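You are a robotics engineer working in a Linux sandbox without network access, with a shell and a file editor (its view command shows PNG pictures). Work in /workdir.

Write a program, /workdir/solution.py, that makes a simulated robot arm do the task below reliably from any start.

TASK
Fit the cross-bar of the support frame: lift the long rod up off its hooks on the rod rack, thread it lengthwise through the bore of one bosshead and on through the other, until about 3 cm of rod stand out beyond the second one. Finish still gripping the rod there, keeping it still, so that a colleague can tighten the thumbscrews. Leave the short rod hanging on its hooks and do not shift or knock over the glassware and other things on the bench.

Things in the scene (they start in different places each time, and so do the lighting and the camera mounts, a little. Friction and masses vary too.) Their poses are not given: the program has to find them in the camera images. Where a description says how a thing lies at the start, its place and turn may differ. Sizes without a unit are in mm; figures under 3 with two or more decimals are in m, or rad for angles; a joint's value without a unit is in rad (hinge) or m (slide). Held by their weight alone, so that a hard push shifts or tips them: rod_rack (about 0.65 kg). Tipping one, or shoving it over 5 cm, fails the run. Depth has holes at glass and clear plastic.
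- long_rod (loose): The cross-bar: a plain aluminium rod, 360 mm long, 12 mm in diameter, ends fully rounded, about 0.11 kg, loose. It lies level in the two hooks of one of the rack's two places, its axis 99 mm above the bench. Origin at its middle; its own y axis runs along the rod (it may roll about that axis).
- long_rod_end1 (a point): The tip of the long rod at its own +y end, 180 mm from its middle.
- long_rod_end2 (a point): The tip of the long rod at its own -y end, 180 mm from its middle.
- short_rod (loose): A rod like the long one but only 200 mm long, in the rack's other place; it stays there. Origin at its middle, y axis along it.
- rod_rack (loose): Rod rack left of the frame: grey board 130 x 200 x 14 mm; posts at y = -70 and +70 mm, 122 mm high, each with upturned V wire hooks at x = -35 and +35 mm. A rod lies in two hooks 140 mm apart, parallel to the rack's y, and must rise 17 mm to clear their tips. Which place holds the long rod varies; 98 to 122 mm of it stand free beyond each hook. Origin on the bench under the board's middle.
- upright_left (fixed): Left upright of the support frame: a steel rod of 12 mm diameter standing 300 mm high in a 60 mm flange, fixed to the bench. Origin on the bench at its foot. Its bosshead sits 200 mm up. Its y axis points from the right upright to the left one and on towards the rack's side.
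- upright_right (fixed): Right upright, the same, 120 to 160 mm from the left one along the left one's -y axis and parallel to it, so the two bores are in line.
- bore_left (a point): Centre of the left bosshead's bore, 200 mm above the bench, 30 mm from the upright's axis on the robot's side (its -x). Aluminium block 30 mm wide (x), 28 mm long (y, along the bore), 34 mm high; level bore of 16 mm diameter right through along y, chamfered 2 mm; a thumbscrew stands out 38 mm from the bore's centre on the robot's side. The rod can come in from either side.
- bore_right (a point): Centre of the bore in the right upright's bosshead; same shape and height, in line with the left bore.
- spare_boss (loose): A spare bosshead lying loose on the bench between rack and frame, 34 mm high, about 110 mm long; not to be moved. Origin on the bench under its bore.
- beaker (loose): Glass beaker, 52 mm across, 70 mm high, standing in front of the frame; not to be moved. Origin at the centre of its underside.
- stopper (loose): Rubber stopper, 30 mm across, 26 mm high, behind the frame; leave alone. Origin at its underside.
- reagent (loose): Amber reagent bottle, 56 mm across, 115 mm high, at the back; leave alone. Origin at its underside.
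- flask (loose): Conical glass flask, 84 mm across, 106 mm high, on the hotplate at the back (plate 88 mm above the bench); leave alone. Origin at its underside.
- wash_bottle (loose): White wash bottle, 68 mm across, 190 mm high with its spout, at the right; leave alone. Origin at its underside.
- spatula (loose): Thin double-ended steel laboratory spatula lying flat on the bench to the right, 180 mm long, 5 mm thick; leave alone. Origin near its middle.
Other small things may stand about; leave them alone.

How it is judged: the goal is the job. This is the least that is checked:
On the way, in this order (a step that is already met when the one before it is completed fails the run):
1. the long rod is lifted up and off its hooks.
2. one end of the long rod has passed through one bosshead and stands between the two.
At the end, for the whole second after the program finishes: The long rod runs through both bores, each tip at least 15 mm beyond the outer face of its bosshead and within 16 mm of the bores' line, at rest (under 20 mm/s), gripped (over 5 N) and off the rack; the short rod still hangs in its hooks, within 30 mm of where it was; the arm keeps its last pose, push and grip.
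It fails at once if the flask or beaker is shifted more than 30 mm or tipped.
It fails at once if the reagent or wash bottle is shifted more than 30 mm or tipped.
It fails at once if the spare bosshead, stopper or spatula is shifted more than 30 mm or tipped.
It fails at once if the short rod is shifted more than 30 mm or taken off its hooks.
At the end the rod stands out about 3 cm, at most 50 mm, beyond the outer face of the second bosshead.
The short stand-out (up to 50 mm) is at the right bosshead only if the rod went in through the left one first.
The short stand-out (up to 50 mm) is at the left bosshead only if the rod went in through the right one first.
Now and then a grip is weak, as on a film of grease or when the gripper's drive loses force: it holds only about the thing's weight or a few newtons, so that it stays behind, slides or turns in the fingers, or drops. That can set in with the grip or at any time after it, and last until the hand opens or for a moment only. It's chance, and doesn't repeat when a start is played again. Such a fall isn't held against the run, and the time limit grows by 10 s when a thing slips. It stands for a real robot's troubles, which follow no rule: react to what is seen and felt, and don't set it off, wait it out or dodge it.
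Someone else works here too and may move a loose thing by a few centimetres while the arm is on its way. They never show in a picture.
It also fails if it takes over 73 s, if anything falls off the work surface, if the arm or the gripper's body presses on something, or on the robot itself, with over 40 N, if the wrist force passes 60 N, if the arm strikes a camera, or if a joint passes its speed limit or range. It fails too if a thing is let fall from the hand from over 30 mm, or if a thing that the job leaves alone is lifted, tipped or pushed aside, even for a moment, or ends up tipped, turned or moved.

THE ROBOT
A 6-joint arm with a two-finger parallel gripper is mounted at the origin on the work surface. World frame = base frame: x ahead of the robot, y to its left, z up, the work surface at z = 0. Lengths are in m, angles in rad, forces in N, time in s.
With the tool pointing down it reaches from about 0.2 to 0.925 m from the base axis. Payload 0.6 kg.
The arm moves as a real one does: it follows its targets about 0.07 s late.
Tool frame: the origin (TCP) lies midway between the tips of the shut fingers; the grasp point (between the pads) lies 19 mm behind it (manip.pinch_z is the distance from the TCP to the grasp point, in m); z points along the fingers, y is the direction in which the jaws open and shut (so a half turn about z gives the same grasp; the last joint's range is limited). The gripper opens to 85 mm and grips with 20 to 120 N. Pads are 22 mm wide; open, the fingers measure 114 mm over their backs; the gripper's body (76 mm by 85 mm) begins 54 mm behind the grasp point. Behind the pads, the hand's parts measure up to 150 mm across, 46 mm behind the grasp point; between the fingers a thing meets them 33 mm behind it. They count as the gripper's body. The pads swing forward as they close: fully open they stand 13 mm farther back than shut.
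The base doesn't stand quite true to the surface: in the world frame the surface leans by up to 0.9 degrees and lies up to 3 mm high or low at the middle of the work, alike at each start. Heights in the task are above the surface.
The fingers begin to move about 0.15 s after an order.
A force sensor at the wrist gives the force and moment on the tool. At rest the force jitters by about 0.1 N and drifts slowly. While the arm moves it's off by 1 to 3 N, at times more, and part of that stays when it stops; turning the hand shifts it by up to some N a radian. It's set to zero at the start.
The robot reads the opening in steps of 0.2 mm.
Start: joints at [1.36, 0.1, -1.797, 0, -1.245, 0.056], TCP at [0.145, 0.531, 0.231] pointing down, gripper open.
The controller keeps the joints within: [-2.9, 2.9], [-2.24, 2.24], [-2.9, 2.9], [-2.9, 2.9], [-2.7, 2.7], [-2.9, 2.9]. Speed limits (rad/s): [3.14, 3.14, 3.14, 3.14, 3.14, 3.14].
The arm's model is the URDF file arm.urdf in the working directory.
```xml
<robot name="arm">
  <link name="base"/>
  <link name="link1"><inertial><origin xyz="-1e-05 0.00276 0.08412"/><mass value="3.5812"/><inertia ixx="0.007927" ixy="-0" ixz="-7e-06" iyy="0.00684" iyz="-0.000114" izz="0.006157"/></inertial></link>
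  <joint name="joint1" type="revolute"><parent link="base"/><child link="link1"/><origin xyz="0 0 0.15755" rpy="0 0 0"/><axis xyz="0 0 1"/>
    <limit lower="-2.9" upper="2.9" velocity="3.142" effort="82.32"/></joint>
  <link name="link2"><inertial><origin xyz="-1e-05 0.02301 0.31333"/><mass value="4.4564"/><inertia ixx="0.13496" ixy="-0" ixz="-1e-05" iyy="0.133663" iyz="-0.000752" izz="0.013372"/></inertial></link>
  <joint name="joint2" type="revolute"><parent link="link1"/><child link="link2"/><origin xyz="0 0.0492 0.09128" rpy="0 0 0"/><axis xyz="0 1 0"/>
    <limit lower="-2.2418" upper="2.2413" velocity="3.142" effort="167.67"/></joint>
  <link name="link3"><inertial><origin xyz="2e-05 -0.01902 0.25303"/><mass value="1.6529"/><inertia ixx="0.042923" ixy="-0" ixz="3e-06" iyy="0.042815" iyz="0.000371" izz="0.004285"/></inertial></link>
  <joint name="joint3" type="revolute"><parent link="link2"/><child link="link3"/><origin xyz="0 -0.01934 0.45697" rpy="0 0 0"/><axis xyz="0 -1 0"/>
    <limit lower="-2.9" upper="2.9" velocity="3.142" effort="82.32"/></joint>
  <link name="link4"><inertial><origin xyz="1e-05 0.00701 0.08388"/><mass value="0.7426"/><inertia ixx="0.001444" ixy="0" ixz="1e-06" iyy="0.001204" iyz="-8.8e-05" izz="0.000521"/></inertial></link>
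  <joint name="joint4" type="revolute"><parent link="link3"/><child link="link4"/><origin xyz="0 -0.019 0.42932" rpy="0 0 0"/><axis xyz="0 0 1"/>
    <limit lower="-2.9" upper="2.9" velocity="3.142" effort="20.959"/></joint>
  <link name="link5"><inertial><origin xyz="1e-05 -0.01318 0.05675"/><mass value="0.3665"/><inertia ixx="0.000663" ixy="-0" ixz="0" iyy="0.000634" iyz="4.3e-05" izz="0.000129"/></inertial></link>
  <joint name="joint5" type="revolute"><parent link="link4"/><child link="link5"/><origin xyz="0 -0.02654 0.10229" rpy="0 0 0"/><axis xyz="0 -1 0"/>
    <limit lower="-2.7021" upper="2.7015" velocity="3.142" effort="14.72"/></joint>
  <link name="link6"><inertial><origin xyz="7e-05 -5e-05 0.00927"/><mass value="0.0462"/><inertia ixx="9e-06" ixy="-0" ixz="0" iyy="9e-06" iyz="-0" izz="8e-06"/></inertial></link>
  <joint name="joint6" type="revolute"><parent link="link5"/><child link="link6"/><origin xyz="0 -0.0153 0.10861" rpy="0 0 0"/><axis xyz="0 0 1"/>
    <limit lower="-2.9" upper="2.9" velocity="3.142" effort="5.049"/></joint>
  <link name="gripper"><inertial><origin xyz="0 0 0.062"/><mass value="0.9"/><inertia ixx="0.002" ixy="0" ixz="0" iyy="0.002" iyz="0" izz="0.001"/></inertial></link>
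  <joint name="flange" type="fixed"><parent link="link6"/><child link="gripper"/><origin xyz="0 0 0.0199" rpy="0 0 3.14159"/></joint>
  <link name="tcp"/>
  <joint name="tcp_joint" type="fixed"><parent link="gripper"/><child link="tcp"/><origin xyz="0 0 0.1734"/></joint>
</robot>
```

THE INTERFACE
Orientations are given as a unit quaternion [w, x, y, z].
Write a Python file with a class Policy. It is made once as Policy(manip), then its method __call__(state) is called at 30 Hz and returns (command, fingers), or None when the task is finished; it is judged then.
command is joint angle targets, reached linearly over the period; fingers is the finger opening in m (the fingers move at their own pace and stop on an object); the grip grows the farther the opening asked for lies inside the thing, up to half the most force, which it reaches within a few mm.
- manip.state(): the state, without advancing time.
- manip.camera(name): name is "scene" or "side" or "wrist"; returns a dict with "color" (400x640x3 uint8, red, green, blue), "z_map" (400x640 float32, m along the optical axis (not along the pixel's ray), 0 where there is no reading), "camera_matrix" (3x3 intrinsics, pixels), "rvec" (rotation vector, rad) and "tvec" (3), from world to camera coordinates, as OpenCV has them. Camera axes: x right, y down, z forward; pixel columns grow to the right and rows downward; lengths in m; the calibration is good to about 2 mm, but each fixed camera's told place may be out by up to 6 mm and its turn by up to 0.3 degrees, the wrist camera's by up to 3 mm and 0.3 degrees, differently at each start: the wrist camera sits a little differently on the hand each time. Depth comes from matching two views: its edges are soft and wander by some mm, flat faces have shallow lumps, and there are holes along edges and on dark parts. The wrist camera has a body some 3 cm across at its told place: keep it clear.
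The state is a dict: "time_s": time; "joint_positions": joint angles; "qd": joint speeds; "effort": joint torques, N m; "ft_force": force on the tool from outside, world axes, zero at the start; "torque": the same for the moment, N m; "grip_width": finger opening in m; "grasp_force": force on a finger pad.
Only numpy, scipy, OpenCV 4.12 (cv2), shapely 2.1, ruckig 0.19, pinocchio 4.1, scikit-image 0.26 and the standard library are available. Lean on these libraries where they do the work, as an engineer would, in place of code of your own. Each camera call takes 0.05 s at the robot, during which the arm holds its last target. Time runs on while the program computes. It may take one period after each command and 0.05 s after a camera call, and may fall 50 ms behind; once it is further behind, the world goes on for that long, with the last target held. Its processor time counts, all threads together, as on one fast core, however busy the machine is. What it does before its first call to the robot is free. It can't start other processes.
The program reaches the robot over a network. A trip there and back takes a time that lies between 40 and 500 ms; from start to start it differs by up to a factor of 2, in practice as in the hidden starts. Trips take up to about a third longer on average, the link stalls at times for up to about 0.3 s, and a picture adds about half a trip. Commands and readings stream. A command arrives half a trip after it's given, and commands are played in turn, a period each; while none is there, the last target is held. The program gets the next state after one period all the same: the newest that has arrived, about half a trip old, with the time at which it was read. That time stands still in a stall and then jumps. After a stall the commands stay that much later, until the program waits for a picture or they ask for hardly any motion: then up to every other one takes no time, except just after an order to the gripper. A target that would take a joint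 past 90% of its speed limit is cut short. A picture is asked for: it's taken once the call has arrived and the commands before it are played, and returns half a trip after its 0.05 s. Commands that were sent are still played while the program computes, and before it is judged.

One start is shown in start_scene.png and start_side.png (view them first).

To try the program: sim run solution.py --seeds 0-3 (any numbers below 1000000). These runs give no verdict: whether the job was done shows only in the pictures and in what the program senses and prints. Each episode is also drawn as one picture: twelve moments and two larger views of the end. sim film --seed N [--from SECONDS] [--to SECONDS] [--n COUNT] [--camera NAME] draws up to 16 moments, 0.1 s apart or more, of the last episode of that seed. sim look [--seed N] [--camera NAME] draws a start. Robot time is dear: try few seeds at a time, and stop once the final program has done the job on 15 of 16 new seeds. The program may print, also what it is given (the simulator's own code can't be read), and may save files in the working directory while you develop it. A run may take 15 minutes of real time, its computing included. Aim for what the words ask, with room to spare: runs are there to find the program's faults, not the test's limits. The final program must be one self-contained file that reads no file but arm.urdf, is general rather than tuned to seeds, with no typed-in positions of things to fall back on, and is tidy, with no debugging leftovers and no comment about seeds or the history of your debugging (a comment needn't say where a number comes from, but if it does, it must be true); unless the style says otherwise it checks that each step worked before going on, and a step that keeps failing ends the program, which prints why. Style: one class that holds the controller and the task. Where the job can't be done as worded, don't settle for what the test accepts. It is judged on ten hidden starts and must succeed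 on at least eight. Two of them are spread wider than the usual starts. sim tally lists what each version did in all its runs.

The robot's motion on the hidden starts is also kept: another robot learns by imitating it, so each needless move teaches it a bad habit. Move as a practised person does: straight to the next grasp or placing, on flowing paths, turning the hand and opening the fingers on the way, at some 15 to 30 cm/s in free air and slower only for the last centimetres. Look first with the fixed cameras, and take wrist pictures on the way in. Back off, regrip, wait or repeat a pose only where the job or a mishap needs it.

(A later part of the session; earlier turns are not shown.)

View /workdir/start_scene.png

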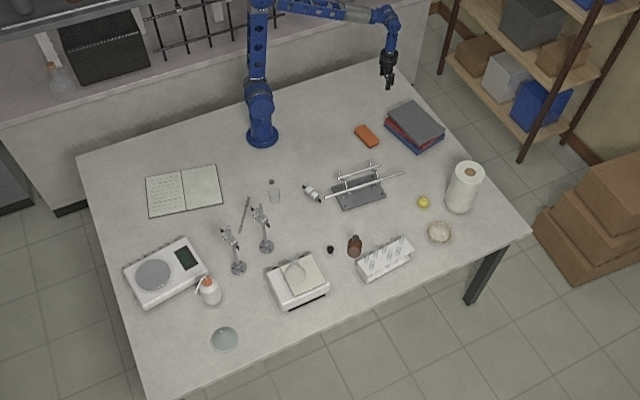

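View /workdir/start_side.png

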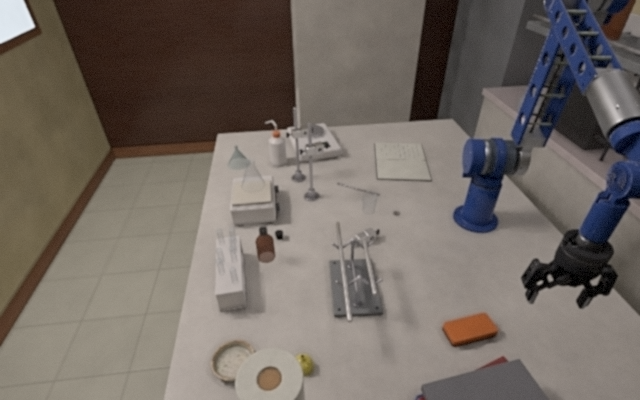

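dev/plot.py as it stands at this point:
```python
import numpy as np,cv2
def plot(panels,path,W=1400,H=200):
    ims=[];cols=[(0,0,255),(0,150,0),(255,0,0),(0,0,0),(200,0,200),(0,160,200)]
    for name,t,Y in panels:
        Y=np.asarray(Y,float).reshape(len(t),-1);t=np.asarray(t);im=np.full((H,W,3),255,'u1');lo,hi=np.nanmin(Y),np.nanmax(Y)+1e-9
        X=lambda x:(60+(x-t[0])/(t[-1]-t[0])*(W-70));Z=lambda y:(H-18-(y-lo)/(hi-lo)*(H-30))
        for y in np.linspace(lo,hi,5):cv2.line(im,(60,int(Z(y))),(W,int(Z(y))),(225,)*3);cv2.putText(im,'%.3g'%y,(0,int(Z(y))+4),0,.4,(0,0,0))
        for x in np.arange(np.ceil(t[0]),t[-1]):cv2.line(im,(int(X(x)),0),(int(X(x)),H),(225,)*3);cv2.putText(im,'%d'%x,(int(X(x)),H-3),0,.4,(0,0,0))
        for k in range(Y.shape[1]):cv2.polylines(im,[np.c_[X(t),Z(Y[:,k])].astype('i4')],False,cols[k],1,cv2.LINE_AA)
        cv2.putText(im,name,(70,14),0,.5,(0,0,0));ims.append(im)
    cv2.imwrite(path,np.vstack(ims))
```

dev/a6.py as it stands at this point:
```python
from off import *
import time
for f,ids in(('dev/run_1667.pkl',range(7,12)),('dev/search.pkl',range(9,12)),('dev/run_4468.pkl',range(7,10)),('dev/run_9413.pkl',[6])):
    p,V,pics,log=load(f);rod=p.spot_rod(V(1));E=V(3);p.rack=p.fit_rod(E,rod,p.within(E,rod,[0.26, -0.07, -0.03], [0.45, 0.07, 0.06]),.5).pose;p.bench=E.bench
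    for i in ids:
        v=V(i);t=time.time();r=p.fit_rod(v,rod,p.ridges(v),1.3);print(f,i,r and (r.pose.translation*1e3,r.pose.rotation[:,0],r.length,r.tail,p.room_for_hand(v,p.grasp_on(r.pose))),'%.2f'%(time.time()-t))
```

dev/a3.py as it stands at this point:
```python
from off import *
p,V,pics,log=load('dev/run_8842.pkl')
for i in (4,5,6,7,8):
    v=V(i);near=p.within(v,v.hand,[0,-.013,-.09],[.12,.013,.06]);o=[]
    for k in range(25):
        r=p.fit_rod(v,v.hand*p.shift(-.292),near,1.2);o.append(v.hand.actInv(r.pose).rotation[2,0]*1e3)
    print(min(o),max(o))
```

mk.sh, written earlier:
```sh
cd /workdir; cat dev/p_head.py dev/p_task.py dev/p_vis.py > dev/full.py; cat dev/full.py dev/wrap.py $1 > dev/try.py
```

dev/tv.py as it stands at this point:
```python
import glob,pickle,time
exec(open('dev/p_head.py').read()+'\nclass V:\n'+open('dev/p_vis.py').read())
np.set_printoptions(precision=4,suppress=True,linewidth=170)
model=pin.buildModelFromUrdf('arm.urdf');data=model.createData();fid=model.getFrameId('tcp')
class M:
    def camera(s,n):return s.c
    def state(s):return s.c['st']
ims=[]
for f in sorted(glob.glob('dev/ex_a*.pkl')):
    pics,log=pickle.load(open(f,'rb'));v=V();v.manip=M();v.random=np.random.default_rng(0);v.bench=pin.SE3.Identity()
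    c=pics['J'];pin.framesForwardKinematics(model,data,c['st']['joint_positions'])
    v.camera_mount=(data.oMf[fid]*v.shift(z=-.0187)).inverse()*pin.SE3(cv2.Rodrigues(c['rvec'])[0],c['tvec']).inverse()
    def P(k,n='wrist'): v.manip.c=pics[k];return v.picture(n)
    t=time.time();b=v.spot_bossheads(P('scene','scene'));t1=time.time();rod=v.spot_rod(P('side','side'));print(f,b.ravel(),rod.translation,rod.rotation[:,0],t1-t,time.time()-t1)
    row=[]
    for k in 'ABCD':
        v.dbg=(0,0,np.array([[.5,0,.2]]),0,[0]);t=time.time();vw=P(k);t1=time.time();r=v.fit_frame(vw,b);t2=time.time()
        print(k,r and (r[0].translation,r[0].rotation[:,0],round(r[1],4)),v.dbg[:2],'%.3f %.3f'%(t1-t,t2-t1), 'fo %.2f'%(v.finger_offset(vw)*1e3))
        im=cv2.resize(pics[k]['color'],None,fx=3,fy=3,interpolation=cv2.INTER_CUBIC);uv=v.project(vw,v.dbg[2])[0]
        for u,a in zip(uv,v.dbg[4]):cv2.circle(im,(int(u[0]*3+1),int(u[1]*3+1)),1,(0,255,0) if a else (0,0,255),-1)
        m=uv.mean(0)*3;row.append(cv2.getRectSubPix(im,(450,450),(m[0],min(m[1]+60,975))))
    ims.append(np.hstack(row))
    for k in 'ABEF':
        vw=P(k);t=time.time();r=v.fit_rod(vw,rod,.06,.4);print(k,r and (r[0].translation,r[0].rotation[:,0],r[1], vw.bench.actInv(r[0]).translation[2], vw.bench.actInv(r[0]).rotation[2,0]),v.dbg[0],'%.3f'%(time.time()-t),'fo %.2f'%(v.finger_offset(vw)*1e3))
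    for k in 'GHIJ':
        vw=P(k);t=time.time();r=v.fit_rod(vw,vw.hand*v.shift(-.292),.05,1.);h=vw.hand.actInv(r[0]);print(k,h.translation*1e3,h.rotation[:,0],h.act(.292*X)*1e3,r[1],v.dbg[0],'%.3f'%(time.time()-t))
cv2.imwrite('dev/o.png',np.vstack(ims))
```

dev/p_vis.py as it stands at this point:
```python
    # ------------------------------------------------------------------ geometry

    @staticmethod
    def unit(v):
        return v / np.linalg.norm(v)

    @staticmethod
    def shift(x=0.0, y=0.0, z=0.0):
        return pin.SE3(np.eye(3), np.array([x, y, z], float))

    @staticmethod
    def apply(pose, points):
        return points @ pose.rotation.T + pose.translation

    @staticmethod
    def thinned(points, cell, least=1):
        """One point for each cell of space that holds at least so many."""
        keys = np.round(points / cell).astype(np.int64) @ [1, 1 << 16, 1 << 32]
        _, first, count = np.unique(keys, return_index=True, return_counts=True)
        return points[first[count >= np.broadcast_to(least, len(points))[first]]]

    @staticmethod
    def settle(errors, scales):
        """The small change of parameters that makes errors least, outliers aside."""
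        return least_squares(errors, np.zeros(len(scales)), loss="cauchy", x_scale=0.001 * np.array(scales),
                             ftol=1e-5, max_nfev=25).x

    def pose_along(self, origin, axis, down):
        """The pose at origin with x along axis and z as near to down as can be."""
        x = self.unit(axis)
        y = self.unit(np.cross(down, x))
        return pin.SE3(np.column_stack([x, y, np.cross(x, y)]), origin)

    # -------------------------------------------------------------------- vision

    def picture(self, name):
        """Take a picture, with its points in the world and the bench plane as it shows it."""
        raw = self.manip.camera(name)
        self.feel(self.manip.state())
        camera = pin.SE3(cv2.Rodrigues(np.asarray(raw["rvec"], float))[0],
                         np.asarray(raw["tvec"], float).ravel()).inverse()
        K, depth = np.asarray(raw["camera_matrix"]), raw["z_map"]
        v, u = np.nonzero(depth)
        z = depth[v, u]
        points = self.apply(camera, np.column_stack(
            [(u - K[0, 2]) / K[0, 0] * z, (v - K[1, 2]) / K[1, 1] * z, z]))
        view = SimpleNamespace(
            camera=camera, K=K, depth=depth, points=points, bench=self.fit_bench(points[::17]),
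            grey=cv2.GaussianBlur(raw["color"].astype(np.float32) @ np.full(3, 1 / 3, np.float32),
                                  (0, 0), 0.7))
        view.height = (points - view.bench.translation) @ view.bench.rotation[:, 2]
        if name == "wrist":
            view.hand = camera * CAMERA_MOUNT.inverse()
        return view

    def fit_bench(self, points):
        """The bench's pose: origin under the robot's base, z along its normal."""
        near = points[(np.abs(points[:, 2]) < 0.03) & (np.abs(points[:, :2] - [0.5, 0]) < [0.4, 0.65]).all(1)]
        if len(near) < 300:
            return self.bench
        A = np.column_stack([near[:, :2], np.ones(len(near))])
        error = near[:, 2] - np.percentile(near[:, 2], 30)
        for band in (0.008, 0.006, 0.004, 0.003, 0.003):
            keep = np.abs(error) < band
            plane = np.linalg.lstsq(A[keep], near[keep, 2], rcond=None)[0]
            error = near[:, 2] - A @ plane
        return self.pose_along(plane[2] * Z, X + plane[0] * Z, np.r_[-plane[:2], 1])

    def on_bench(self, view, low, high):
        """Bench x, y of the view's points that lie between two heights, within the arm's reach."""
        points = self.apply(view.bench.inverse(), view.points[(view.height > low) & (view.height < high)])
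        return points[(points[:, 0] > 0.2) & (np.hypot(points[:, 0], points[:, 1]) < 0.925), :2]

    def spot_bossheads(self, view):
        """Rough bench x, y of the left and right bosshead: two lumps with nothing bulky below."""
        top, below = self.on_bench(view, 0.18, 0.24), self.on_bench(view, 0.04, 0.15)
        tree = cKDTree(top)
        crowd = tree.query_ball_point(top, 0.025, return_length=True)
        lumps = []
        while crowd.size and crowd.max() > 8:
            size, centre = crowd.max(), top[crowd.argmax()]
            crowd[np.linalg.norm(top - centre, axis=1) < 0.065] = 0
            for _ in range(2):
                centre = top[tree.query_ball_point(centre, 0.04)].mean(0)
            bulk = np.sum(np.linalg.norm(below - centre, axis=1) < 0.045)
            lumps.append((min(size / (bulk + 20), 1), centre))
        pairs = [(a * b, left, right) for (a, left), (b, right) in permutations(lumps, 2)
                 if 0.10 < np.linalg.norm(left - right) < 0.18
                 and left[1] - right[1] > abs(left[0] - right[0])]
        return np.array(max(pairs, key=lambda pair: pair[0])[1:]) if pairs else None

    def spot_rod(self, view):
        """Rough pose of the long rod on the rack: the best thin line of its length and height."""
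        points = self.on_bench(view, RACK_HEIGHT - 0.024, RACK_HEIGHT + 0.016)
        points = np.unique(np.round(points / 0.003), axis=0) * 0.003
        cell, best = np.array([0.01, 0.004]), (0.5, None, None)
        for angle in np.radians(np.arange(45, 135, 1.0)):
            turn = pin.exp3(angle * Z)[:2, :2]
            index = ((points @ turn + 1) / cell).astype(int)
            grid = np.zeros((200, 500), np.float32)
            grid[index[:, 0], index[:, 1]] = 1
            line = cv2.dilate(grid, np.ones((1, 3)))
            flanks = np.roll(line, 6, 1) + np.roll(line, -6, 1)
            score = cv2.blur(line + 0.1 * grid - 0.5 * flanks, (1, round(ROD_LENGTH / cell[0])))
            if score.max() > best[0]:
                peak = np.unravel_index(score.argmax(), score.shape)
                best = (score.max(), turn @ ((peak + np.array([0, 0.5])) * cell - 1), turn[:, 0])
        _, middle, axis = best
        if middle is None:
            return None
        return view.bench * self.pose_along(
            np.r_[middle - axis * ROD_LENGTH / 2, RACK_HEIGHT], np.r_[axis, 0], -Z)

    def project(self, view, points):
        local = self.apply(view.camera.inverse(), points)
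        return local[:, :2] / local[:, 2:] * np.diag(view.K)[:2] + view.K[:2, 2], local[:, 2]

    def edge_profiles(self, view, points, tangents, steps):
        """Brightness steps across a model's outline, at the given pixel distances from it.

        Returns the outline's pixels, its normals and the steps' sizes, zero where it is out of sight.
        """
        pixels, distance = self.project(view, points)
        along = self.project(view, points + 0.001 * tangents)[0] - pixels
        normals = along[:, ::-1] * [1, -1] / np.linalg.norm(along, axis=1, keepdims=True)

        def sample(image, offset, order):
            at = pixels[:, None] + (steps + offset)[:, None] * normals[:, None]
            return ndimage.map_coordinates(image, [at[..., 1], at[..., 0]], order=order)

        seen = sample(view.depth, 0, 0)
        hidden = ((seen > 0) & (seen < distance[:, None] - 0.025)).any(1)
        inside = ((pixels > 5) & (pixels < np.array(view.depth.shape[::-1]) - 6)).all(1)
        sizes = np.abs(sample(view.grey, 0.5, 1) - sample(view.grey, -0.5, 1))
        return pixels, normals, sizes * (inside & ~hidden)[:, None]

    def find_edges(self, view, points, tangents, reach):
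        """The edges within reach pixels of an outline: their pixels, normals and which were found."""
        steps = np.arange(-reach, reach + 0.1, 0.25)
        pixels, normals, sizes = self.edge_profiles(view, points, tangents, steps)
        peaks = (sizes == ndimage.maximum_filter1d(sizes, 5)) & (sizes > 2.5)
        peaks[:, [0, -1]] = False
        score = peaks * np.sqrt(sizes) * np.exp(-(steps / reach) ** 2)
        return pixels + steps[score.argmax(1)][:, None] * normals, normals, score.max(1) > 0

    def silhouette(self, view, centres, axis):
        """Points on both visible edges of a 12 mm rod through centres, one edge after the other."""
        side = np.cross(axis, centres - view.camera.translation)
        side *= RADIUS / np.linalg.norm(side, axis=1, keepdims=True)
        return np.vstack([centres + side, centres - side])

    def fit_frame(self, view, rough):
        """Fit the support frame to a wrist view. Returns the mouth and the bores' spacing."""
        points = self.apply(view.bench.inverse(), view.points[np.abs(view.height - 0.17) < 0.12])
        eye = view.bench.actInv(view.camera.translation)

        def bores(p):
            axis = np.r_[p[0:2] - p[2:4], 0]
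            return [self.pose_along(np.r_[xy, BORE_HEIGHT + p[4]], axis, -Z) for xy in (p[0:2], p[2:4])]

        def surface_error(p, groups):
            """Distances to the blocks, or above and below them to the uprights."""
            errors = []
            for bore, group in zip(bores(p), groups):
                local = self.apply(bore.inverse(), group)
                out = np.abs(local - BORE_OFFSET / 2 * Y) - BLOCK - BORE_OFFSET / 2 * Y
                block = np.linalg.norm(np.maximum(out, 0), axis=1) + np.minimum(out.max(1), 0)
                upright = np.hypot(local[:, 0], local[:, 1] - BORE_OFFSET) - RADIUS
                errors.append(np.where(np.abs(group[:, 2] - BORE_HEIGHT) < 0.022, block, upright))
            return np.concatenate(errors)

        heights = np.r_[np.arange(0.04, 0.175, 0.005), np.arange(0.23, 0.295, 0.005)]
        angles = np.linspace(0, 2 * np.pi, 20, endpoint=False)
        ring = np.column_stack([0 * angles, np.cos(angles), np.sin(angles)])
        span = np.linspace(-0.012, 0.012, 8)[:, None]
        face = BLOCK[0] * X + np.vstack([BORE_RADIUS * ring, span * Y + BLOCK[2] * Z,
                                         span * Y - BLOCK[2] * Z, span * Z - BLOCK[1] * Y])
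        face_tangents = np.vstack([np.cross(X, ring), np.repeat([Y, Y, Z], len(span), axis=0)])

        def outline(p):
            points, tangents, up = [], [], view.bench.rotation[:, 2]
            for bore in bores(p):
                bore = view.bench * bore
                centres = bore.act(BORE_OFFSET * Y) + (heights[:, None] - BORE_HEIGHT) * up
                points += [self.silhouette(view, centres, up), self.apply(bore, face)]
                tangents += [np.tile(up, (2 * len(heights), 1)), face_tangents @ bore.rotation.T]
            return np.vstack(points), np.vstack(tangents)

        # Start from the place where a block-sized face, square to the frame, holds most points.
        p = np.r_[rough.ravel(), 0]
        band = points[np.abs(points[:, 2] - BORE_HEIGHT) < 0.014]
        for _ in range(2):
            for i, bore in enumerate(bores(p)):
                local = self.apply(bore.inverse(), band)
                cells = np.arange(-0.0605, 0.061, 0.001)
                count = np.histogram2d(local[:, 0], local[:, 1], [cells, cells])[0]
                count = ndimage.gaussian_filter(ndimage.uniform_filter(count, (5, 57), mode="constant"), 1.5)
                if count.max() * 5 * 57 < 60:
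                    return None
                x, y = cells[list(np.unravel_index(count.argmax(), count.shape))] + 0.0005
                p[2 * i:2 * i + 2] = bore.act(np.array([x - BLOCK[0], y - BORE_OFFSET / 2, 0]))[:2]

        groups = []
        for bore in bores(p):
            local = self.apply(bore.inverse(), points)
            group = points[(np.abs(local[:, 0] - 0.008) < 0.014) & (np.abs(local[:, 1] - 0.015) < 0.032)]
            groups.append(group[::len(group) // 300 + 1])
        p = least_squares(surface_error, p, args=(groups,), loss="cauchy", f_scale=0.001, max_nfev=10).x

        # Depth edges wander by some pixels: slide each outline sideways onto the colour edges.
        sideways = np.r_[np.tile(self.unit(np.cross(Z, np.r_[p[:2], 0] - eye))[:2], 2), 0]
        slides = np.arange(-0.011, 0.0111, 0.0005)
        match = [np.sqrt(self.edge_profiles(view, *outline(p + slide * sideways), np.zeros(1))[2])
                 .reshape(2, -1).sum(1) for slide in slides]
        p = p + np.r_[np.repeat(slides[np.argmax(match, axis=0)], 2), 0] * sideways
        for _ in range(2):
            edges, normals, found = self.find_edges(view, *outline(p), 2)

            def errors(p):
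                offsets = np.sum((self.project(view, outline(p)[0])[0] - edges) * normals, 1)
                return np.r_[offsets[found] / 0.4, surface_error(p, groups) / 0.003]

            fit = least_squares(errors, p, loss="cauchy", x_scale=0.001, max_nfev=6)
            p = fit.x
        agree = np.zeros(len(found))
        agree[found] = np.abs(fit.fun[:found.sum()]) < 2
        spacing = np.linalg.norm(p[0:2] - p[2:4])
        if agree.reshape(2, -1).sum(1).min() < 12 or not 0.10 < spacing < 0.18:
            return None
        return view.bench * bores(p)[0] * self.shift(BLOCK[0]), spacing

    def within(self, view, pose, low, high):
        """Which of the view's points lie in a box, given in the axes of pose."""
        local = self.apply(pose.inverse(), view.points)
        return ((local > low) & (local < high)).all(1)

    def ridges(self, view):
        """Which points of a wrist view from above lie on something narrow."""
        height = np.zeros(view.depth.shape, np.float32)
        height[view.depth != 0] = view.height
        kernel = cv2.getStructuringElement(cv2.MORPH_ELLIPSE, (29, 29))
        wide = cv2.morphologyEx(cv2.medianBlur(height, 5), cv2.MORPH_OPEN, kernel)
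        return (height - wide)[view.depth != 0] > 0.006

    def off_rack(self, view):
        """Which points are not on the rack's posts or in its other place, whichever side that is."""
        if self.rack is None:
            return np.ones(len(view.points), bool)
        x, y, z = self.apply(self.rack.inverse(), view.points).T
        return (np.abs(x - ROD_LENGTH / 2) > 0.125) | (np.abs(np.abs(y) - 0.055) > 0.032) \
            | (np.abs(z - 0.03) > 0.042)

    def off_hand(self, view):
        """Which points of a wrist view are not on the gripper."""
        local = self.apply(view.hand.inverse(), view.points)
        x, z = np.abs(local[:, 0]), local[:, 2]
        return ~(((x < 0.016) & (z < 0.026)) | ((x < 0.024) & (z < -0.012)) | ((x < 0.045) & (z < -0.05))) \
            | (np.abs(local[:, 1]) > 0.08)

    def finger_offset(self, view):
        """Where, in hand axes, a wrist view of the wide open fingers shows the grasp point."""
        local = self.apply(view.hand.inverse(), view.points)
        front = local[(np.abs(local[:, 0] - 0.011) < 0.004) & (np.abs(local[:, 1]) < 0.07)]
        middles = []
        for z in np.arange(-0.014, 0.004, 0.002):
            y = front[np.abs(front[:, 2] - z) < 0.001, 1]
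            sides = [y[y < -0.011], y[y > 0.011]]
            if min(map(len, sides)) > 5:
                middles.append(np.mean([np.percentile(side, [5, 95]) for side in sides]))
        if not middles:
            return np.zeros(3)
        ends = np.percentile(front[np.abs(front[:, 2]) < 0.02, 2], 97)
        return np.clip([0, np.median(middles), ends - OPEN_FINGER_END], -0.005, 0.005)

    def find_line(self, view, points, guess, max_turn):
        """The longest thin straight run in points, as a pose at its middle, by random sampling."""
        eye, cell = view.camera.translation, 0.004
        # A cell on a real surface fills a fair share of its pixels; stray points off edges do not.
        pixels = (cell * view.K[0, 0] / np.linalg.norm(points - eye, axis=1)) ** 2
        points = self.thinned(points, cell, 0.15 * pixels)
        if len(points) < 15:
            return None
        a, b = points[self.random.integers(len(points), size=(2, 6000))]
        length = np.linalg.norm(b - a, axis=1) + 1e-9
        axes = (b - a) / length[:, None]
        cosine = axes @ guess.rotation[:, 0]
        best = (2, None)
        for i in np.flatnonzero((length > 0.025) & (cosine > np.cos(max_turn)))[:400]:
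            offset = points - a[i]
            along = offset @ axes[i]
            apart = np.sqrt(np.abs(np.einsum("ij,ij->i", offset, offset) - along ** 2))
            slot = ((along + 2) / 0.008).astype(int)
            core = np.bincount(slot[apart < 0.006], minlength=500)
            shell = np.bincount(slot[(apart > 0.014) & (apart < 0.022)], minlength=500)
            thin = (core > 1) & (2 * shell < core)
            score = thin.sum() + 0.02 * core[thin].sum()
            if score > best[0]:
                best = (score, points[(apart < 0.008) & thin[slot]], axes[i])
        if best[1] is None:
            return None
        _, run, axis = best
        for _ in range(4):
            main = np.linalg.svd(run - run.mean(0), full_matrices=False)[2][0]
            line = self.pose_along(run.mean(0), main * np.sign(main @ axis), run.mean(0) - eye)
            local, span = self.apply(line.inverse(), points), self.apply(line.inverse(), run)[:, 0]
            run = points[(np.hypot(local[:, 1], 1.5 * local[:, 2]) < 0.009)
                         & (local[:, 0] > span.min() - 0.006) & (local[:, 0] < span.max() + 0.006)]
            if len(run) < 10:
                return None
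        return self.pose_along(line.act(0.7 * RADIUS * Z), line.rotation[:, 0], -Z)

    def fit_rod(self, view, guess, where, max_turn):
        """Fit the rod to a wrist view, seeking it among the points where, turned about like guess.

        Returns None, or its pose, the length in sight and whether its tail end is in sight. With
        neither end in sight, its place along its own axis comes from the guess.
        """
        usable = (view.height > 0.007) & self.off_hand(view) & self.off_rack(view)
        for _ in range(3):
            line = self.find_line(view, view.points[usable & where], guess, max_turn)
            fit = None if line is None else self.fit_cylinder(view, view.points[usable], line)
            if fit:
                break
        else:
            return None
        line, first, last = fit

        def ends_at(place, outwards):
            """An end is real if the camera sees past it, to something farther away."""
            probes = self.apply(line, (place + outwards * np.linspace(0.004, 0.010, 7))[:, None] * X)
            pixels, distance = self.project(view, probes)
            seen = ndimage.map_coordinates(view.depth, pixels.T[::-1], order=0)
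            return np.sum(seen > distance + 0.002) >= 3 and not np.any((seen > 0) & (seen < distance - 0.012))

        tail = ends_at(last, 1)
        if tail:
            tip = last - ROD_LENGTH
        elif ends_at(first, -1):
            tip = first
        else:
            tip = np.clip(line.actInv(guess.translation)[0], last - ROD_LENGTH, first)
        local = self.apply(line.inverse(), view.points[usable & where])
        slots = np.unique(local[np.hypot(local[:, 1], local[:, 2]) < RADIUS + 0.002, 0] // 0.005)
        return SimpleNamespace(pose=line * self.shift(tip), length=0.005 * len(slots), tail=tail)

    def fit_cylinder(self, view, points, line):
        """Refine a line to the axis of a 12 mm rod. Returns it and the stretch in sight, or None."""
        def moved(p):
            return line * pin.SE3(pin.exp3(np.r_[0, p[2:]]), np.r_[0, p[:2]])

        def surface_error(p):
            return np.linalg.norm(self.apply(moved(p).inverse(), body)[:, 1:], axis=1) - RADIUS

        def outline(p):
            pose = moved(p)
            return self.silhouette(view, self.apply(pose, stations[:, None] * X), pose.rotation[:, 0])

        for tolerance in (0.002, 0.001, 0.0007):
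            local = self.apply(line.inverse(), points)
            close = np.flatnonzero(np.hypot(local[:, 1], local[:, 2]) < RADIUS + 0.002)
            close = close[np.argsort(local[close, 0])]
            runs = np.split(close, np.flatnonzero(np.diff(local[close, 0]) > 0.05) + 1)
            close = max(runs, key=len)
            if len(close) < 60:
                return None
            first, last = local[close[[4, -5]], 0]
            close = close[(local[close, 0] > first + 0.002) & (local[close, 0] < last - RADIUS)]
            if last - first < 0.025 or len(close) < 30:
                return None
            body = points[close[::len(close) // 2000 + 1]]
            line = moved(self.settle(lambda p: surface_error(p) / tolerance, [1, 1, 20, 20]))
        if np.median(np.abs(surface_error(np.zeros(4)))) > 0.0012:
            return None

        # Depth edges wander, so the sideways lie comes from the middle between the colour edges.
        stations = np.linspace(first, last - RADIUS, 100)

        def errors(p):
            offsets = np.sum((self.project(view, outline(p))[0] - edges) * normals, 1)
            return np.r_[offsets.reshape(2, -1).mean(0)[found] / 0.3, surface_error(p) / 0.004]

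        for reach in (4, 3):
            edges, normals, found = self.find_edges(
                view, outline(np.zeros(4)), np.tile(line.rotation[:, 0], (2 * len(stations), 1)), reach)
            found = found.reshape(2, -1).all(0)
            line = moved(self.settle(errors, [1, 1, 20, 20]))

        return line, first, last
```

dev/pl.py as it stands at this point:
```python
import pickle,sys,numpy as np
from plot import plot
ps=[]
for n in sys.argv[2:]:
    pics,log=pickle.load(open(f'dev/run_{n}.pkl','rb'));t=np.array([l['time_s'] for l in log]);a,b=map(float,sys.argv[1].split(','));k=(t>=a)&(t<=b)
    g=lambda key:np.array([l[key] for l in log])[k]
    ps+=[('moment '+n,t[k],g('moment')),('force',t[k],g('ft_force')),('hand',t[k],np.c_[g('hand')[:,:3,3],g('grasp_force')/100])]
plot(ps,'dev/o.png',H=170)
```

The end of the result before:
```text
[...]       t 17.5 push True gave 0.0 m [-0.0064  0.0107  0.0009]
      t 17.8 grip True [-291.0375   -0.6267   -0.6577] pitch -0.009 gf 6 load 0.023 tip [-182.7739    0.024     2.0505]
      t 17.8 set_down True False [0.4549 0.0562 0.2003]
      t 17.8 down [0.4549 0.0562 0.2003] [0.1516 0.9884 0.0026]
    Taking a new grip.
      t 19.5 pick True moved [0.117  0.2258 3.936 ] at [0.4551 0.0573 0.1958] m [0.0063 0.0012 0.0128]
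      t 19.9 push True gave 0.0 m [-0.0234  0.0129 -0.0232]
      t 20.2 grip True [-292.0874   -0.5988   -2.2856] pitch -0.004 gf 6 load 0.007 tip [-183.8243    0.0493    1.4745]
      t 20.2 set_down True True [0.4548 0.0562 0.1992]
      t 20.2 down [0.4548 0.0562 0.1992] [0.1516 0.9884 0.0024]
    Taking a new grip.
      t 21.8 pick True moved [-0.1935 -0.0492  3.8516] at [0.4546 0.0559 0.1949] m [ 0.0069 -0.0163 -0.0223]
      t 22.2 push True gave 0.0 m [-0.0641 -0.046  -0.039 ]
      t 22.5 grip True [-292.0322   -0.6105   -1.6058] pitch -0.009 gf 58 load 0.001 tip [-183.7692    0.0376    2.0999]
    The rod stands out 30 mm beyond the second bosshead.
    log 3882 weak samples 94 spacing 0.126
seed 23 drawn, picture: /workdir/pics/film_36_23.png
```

```bash
cd /workdir; python - <<'E'
s=open('dev/p_vis.py').read()
s=s.replace('''            runs = np.split(close, np.flatnonzero(np.diff(local[close, 0]) > 0.05) + 1)
            close = max(runs, key=len)
''','''            along, fingers = local[close, 0], line.actInv(view.hand.translation)[0]
            gaps = np.diff(along) > np.where((along[:-1] < fingers) & (fingers < along[1:]), 0.05, 0.012)
            close = max(np.split(close, np.flatnonzero(gaps) + 1), key=len)
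''')
open('dev/p_vis.py','w').write(s)
import pickle,sys,numpy as np
sys.path.insert(0,'dev')
from plot import plot
ps=[]
for n in ['3882','0547','4468']:
    pics,log=pickle.load(open(f'dev/run_{n}.pkl','rb'));t=np.array([l['time_s'] for l in log]);k=t>6
    g=lambda key:np.array([l[key] for l in log])[k]
    ps+=[('gf,width '+n,t[k],np.c_[g('grasp_force'),g('grip_width')*1e3]),('m',t[k],np.clip(g('moment'),-.4,.4))]
plot(ps,'dev/o.png',H=170)
E
sh dev/mk.sh; python dev/a6.py; python dev/a3.py
```

View /workdir/dev/o.png

```text
dev/run_1667.pkl 7 (array([ 532.18, -177.47,    0.77]), array([-0.02,  1.  ,  0.05]), 0.36, np.False_, np.False_) 0.11
dev/run_1667.pkl 8 (array([ 532.24, -168.23,    1.13]), array([-0.03,  1.  ,  0.05]), 0.21, np.False_, np.True_) 0.10
dev/run_1667.pkl 9 (array([ 530.39, -154.87,    1.41]), array([-0.02,  1.  ,  0.05]), 0.335, np.False_, np.False_) 0.10
dev/run_1667.pkl 10 (array([ 532.74, -176.52,    0.91]), array([-0.03,  1.  ,  0.05]), 0.315, np.False_, np.False_) 0.11
dev/run_1667.pkl 11 (array([528.87, -62.58,   6.88]), array([-0.02,  1.  ,  0.05]), 0.385, True, np.False_) 0.11
dev/search.pkl 9 (array([815.64, -88.41,   3.18]), array([-0.1 ,  1.  ,  0.01]), 0.18, True, np.False_) 0.11
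dev/search.pkl 10 (array([442.26, -16.43, 194.61]), array([ 0.14,  0.98, -0.16]), 0.265, np.False_, np.True_) 0.11
dev/search.pkl 11 (array([ 423.54, -123.03,  213.59]), array([ 0.15,  0.97, -0.16]), 0.14, True, np.False_) 0.09
dev/run_4468.pkl 7 (array([605.58, -52.23,  97.34]), array([0.03, 1.  , 0.01]), 0.34500000000000003, np.False_, np.True_) 0.11
dev/run_4468.pkl 8 (array([605.24, -48.08,  97.26]), array([0.04, 1.  , 0.01]), 0.19, np.False_, np.True_) 0.10
dev/run_4468.pkl 9 (array([605.74, -48.36,  97.98]), array([0.03, 1.  , 0.01]), 0.27, np.False_, np.True_) 0.10
dev/run_9413.pkl 6 (array([ 568.33, -106.88,    6.08]), array([0.03, 1.  , 0.  ]), 0.355, np.False_, np.True_) 0.12
-16.8595003547241 -16.8595003547241
-283.35356531061404 -283.35356531061404
-286.30487659212514 -286.30487659212514
-285.3597646395095 -285.3597646395095
-286.7845072435185 -286.7845072435185
```

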